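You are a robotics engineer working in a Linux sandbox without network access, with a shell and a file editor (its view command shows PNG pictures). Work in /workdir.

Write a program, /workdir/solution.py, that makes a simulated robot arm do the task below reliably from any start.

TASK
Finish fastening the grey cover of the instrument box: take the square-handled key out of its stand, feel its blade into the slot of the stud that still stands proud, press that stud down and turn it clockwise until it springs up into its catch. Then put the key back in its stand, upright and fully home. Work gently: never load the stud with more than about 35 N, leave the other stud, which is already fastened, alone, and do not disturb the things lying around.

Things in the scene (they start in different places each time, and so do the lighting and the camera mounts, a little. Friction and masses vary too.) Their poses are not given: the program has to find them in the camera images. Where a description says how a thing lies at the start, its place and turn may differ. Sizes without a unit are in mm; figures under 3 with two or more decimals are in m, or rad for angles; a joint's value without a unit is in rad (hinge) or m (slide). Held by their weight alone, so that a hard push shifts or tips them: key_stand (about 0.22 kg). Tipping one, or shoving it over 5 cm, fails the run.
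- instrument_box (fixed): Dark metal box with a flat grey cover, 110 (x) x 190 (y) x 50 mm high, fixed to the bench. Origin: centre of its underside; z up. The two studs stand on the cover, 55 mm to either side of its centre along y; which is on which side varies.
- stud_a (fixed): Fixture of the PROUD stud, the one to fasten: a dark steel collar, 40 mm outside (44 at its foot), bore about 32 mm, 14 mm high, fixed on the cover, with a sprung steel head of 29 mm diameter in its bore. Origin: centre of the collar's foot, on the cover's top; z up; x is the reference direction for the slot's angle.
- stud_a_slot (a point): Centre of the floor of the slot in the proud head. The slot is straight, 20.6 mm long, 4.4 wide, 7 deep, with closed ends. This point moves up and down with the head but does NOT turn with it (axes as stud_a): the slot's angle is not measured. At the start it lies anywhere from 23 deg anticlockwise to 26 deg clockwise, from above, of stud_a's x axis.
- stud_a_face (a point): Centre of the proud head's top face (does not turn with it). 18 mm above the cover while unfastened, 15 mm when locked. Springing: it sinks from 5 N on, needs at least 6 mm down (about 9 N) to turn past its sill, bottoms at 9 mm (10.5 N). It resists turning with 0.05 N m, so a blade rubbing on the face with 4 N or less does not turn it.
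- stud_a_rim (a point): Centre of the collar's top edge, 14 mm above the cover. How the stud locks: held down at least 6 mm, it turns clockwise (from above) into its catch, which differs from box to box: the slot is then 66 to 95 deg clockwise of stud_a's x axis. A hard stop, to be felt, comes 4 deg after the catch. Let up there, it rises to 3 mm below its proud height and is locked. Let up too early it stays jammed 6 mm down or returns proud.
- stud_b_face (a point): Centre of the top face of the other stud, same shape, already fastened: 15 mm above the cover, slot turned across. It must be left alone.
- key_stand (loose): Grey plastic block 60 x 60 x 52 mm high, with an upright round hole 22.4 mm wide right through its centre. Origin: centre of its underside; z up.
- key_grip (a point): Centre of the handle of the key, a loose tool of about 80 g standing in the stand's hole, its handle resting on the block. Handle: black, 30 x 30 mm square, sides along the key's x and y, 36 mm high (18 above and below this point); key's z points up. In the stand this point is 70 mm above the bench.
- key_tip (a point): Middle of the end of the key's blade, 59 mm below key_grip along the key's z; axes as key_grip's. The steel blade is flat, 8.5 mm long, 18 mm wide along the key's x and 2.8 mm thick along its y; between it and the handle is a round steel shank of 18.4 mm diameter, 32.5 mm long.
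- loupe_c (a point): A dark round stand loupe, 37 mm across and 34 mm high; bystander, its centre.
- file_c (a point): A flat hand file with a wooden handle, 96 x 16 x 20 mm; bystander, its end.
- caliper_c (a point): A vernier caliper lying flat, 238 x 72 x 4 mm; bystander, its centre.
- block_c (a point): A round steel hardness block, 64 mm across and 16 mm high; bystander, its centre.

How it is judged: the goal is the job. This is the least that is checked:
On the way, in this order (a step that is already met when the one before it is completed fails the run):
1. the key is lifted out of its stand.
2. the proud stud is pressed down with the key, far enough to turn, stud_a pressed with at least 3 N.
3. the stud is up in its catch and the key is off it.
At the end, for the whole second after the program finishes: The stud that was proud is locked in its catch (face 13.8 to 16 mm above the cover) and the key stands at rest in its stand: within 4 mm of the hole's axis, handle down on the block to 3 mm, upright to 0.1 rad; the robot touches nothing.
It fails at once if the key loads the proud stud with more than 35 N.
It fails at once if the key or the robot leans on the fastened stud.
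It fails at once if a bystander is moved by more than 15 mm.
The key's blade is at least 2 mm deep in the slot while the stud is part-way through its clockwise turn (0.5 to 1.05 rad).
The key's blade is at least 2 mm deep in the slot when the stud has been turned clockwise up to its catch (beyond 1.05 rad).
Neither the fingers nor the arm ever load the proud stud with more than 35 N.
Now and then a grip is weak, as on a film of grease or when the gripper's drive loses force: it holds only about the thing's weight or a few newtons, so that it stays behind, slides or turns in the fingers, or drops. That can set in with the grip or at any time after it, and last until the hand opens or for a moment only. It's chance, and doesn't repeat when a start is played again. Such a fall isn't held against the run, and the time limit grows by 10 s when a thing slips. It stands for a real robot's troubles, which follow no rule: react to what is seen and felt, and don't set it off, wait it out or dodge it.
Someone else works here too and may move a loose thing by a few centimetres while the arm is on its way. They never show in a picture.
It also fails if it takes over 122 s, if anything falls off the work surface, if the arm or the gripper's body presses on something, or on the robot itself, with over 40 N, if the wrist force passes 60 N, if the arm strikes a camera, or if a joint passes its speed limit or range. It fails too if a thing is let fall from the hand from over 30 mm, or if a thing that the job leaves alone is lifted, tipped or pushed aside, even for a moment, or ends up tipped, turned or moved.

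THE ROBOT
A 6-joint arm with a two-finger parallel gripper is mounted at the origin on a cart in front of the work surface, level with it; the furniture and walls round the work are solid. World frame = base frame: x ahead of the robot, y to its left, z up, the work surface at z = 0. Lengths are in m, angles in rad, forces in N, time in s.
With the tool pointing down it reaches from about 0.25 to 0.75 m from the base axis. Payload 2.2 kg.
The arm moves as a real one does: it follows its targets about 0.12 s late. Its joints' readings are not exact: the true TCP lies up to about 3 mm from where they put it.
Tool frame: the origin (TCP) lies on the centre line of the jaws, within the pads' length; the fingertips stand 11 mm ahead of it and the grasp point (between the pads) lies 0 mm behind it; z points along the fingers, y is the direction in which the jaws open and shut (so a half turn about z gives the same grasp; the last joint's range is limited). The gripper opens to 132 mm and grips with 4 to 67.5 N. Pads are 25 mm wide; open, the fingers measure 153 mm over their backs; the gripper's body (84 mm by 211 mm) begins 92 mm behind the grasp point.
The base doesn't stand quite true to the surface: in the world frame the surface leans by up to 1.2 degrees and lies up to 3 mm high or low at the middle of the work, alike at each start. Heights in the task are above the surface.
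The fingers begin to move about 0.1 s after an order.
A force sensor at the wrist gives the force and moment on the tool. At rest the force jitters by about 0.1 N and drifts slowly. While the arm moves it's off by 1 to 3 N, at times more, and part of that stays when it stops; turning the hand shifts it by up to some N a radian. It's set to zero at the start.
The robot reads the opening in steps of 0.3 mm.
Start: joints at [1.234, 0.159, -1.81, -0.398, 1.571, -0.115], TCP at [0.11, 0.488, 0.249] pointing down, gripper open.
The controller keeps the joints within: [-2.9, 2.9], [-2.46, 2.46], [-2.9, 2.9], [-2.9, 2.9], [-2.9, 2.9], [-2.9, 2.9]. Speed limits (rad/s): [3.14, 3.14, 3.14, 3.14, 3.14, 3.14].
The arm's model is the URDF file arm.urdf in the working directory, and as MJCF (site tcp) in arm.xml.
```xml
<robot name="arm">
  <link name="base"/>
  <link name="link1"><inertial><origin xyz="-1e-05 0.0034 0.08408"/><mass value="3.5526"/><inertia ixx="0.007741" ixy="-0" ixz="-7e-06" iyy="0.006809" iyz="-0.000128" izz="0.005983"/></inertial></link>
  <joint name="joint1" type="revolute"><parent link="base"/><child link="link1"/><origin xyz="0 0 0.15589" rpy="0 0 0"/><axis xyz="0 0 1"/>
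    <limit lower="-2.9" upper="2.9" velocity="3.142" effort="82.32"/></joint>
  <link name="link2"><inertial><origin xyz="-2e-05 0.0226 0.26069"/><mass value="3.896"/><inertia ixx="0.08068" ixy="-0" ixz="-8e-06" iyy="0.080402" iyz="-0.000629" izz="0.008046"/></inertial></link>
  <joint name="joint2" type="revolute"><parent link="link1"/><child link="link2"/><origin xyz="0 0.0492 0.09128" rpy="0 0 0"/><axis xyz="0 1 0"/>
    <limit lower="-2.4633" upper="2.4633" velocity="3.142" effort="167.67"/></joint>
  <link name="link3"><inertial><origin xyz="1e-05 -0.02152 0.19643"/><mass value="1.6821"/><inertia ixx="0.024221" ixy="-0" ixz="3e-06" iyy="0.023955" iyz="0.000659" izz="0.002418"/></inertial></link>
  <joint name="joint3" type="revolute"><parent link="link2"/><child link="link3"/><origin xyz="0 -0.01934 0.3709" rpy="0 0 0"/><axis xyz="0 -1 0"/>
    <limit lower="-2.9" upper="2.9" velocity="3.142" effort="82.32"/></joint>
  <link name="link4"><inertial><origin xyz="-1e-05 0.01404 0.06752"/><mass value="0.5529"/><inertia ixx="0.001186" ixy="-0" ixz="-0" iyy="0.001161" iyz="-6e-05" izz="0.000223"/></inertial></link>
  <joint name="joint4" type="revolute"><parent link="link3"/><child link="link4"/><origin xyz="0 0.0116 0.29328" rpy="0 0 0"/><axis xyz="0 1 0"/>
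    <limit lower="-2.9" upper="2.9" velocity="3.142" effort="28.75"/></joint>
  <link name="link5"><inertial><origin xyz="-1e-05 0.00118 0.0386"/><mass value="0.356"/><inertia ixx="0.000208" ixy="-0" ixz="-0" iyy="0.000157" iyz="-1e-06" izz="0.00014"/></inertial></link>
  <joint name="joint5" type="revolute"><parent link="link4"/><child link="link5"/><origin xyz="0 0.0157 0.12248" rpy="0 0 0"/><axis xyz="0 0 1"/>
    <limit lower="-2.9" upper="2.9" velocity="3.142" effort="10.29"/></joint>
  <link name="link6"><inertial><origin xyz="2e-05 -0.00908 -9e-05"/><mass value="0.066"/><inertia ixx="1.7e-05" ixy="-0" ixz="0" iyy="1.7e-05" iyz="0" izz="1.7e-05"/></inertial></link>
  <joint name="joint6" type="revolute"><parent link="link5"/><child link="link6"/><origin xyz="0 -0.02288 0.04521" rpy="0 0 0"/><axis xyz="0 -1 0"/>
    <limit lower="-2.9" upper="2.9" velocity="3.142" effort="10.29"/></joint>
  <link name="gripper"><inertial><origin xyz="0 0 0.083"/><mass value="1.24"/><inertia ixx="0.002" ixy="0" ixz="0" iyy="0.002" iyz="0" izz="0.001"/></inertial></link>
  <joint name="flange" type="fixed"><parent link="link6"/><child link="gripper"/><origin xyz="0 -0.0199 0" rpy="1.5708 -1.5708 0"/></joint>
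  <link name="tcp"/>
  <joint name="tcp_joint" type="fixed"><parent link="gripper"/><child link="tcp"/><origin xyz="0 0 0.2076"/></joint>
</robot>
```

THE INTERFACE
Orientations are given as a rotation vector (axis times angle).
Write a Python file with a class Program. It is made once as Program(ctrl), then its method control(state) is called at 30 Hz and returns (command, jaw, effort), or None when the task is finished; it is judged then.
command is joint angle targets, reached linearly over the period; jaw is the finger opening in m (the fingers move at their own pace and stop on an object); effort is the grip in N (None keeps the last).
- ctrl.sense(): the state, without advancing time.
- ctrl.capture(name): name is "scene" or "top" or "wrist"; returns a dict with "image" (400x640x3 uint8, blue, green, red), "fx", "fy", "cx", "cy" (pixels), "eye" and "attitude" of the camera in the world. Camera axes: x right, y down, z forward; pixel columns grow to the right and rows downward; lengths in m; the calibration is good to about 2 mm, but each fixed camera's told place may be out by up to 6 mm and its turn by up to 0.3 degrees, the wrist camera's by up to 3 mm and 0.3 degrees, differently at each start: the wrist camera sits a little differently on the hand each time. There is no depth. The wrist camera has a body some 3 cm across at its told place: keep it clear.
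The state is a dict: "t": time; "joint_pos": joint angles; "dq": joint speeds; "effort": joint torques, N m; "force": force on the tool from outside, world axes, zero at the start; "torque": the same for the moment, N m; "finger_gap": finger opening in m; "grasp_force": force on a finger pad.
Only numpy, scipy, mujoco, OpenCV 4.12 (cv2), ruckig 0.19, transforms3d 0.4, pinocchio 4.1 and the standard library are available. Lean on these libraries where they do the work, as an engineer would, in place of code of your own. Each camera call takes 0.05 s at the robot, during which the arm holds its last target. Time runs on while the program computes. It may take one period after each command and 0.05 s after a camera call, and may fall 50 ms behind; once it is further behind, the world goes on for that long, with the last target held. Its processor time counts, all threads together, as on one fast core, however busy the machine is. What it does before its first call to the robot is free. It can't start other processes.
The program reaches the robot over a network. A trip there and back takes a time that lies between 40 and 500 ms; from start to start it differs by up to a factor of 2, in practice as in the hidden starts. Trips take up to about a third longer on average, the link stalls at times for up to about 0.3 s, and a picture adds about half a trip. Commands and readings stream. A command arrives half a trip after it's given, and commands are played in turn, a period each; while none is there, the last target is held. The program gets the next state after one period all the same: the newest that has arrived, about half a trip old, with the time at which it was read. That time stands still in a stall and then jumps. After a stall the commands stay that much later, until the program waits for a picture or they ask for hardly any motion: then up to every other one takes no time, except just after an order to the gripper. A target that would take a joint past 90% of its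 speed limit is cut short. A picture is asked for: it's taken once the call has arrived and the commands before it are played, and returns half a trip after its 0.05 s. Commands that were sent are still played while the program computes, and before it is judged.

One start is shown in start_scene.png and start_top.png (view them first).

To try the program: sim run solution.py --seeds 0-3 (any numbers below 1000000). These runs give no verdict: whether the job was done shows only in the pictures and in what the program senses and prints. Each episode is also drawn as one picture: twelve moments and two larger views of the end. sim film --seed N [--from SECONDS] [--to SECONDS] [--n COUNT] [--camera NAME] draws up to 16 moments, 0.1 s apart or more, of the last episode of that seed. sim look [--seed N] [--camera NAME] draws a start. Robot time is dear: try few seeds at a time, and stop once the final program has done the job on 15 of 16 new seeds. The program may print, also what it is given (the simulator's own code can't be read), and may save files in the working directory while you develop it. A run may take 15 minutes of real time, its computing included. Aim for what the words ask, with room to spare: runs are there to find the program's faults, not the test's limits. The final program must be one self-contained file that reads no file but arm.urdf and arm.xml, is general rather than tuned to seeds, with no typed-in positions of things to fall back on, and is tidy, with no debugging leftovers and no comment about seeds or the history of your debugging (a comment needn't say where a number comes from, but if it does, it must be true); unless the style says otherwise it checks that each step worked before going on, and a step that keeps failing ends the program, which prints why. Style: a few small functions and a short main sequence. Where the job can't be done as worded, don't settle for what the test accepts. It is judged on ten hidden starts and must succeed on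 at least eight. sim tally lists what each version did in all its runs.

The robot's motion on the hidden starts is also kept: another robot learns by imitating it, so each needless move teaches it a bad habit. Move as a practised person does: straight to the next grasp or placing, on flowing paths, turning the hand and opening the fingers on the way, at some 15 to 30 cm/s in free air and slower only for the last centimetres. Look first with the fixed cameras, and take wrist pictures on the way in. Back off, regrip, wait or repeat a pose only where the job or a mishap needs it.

View /workdir/start_scene.png

View /workdir/start_top.png

```bash
cd /workdir; ls -la; cat arm.xml; sim --help; sim run --help; sim look --help; sim film --help; nproc
```

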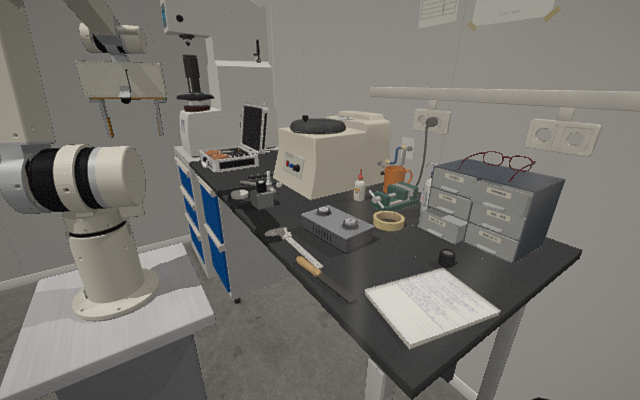

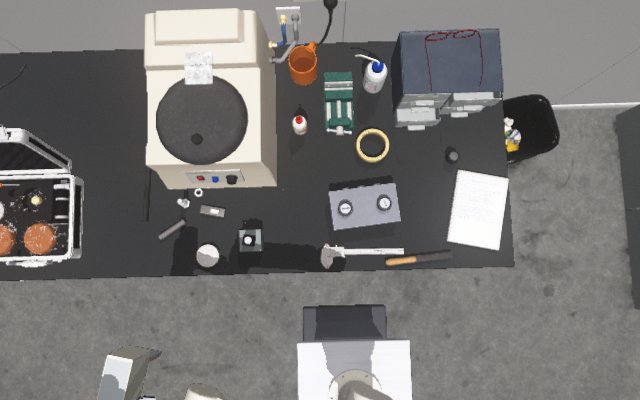

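```text
total 764
drwxr-xr-x  3 agent agent   4096 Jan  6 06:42 .
drwxr-xr-x 23 root  root    4096 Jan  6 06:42 ..
-rw-r--r--  1 agent agent   3021 Jan  1  1970 arm.urdf
-rw-r--r--  1 agent agent   2059 Jan  1  1970 arm.xml
drwxr-xr-x  2 agent agent   4096 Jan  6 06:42 pics
-rw-r--r--  1 agent agent 400417 Jan  1  1970 start_scene.png
-rw-r--r--  1 agent agent 358687 Jan  1  1970 start_top.png
<mujoco model="arm">
  <compiler angle="radian" eulerseq="XYZ"/>
  <worldbody>
    <body name="link1" pos="0 0 0.15589" euler="0 0 0">
      <joint name="joint1" axis="0 0 1" range="-2.9 2.9" armature="1.7"/>
      <inertial pos="-1e-05 0.0034 0.08408" mass="3.5526" fullinertia="0.007741 0.006809 0.005983 -0 -7e-06 -0.000128"/>
      <body name="link2" pos="0 0.0492 0.09128" euler="0 0 0">
        <joint name="joint2" axis="0 1 0" range="-2.4633 2.4633" armature="4.17"/>
        <inertial pos="-2e-05 0.0226 0.26069" mass="3.896" fullinertia="0.08068 0.080402 0.008046 -0 -8e-06 -0.000629"/>
        <body name="link3" pos="0 -0.01934 0.3709" euler="0 0 0">
          <joint name="joint3" axis="0 -1 0" range="-2.9 2.9" armature="1.51"/>
          <inertial pos="1e-05 -0.02152 0.19643" mass="1.6821" fullinertia="0.024221 0.023955 0.002418 -0 3e-06 0.000659"/>
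          <body name="link4" pos="0 0.0116 0.29328" euler="0 0 0">
            <joint name="joint4" axis="0 1 0" range="-2.9 2.9" armature="0.213"/>
            <inertial pos="-1e-05 0.01404 0.06752" mass="0.5529" fullinertia="0.001186 0.001161 0.000223 -0 -0 -6e-05"/>
            <body name="link5" pos="0 0.0157 0.12248" euler="0 0 0">
              <joint name="joint5" axis="0 0 1" range="-2.9 2.9" armature="0.0499"/>
              <inertial pos="-1e-05 0.00118 0.0386" mass="0.356" fullinertia="0.000208 0.000157 0.00014 -0 -0 -1e-06"/>
              <body name="link6" pos="0 -0.02288 0.04521" euler="0 0 0">
                <joint name="joint6" axis="0 -1 0" range="-2.9 2.9" armature="0.04"/>
                <inertial pos="2e-05 -0.00908 -9e-05" mass="0.066" fullinertia="1.7e-05 1.7e-05 1.7e-05 -0 0 0"/>
                <body name="gripper" pos="0 -0.0199 0" euler="1.5708 -1.5708 0">
                  <inertial pos="0 0 0.083" mass="1.24" diaginertia="0.002 0.002 0.001"/>
                  <site name="tcp" pos="0 0 0.2076"/>
                </body>
              </body>
            </body>
          </body>
        </body>
      </body>
    </body>
  </worldbody>
</mujoco>usage: sim [-h] {run,look,film,tally} ...

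positional arguments:
  {run,look,film,tally}

options:
  -h, --help            show this help message and exit
usage: sim run [-h] [--seeds SEEDS] [--film] program

positional arguments:
  program

options:
  -h, --help     show this help message and exit
  --seeds SEEDS
  --film
usage: sim look [-h] [--seed SEED] [--camera CAMERA]

options:
  -h, --help       show this help message and exit
  --seed SEED
  --camera CAMERA
usage: sim film [-h] [--seed SEED] [--from START] [--to STOP] [--n N]
                [--camera CAMERA]

options:
  -h, --help       show this help message and exit
  --seed SEED
  --from START
  --to STOP
  --n N
  --camera CAMERA
4
```

```bash
cd /workdir; mkdir -p dev data; cat > dev/snap.py <<'E'
import numpy as np, pickle, os, time
class Program:
    def __init__(s, ctrl):
        s.c=ctrl
        st=ctrl.sense(); print(st)
        d={}
        for n in ("top","scene","wrist"):
            d[n]=ctrl.capture(n); print(n,{k:v for k,v in d[n].items() if k!='image'}, ctrl.sense()['t'])
        d['state']=st
        i=0
        while os.path.exists(f'data/snap{i}.pkl'): i+=1
        pickle.dump(d,open(f'data/snap{i}.pkl','wb')); print(i, os.getcwd())
    def control(s,st): return None
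E
time sim run dev/snap.py --seeds 0-1; ls data pics; sim look --seed 2 --camera top; sim tally
```

```text
seed 0: ran (2.83 s)
  peaks (forces smoothed over 0.04 s; joint_speed as a share of its limit): {'wrist_N': 0.02, 'joint_speed': 0.0}
  printed:
    {'t': 0.0, 'joint_pos': array([ 1.23439453,  0.15945176, -1.81064538, -0.39713705,  1.57079439,
           -0.11460436]), 'dq': array([ 0.00016011, -0.00020673, -0.00113613, -0.00059006, -0.00049993,
           -0.00063824]), 'effort': array([ 8.24206831e-02, -1.53862062e+01,  1.18372935e+01, -3.04122467e+00,
            2.91940357e-03,  1.56595604e-02]), 'force': array([0., 0., 0.]), 'torque': array([-4.15078871e-05, -5.84029232e-04,  3.53285356e-04]), 'grasp_force': 0.0, 'finger_gap': 0.132354}
    top {'fx': 477.0698732626227, 'fy': 477.0698732626227, 'cx': 321.2891607602849, 'cy': 199.79881193249707, 'eye': array([0.403112  , 0.09823608, 1.38135255]), 'attitude': array([-2.17810837,  2.17088676, -0.12625901])} 0.35
    scene {'fx': 288.6844637391341, 'fy': 288.6844637391341, 'cx': 318.53996971550436, 'cy': 200.6113526894396, 'eye': array([ 0.08739555, -0.63709883,  0.40606936]), 'attitude': array([-1.89381077,  0.56302558, -0.34753705])} 0.875
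    wrist {'fx': 337.965951339431, 'fy': 337.965951339431, 'cx': 321.17617808085373, 'cy': 194.4648050940609, 'eye': array([0.1079389 , 0.5599797 , 0.43607866]), 'attitude': array([ 2.89838275, -0.32350078, -0.03746488])} 1.3417
    1 /workdir
seed 1: ran (2.5 s)
  peaks (forces smoothed over 0.04 s; joint_speed as a share of its limit): {'wrist_N': 0.02, 'joint_speed': 0.0}
  printed:
    {'t': 0.0, 'joint_pos': array([ 1.23439649,  0.15945357, -1.81064813, -0.39713901,  1.57079495,
           -0.11459915]), 'dq': array([-3.59944350e-04,  1.59876815e-04, -1.02521157e-03, -3.08359950e-04,
            9.47227420e-04,  1.79568938e-05]), 'effort': array([  0.09082918, -15.43705234,  11.85648457,  -3.03546629,
             0.04576721,   0.03625807]), 'force': array([0., 0., 0.]), 'torque': array([0.00676923, 0.00451256, 0.00255072]), 'grasp_force': 0.0, 'finger_gap': 0.132354}
    top {'fx': 477.0698732626227, 'fy': 477.0698732626227, 'cx': 321.2891607602849, 'cy': 199.79881193249707, 'eye': array([0.40289902, 0.08749569, 1.3769889 ]), 'attitude': array([-2.16886367,  2.20970127, -0.1048859 ])} 0.2917
    scene {'fx': 288.6844637391341, 'fy': 288.6844637391341, 'cx': 318.53996971550436, 'cy': 200.6113526894396, 'eye': array([ 0.10356035, -0.61868489,  0.40857084]), 'attitude': array([-1.90355046,  0.55180627, -0.37652336])} 0.6583
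    wrist {'fx': 337.965951339431, 'fy': 337.965951339431, 'cx': 321.17617808085373, 'cy': 194.4648050940609, 'eye': array([0.10793894, 0.55997964, 0.43608185]), 'attitude': array([ 2.8983829 , -0.32350055, -0.03746484])} 1.0333
    0 /workdir
2 run
data:
snap0.pkl
snap1.pkl

pics:
picture: /workdir/pics/look_1.png
version 1, dev/snap.py: 2 runs, on seeds 0-1; peak wrist force 0 N, highest fall 0 mm, largest shift of a thing to be left alone 0 mm
The program as it stands hasn't run.

real	0m12.616s
user	0m0.043s
sys	0m0.020s
```

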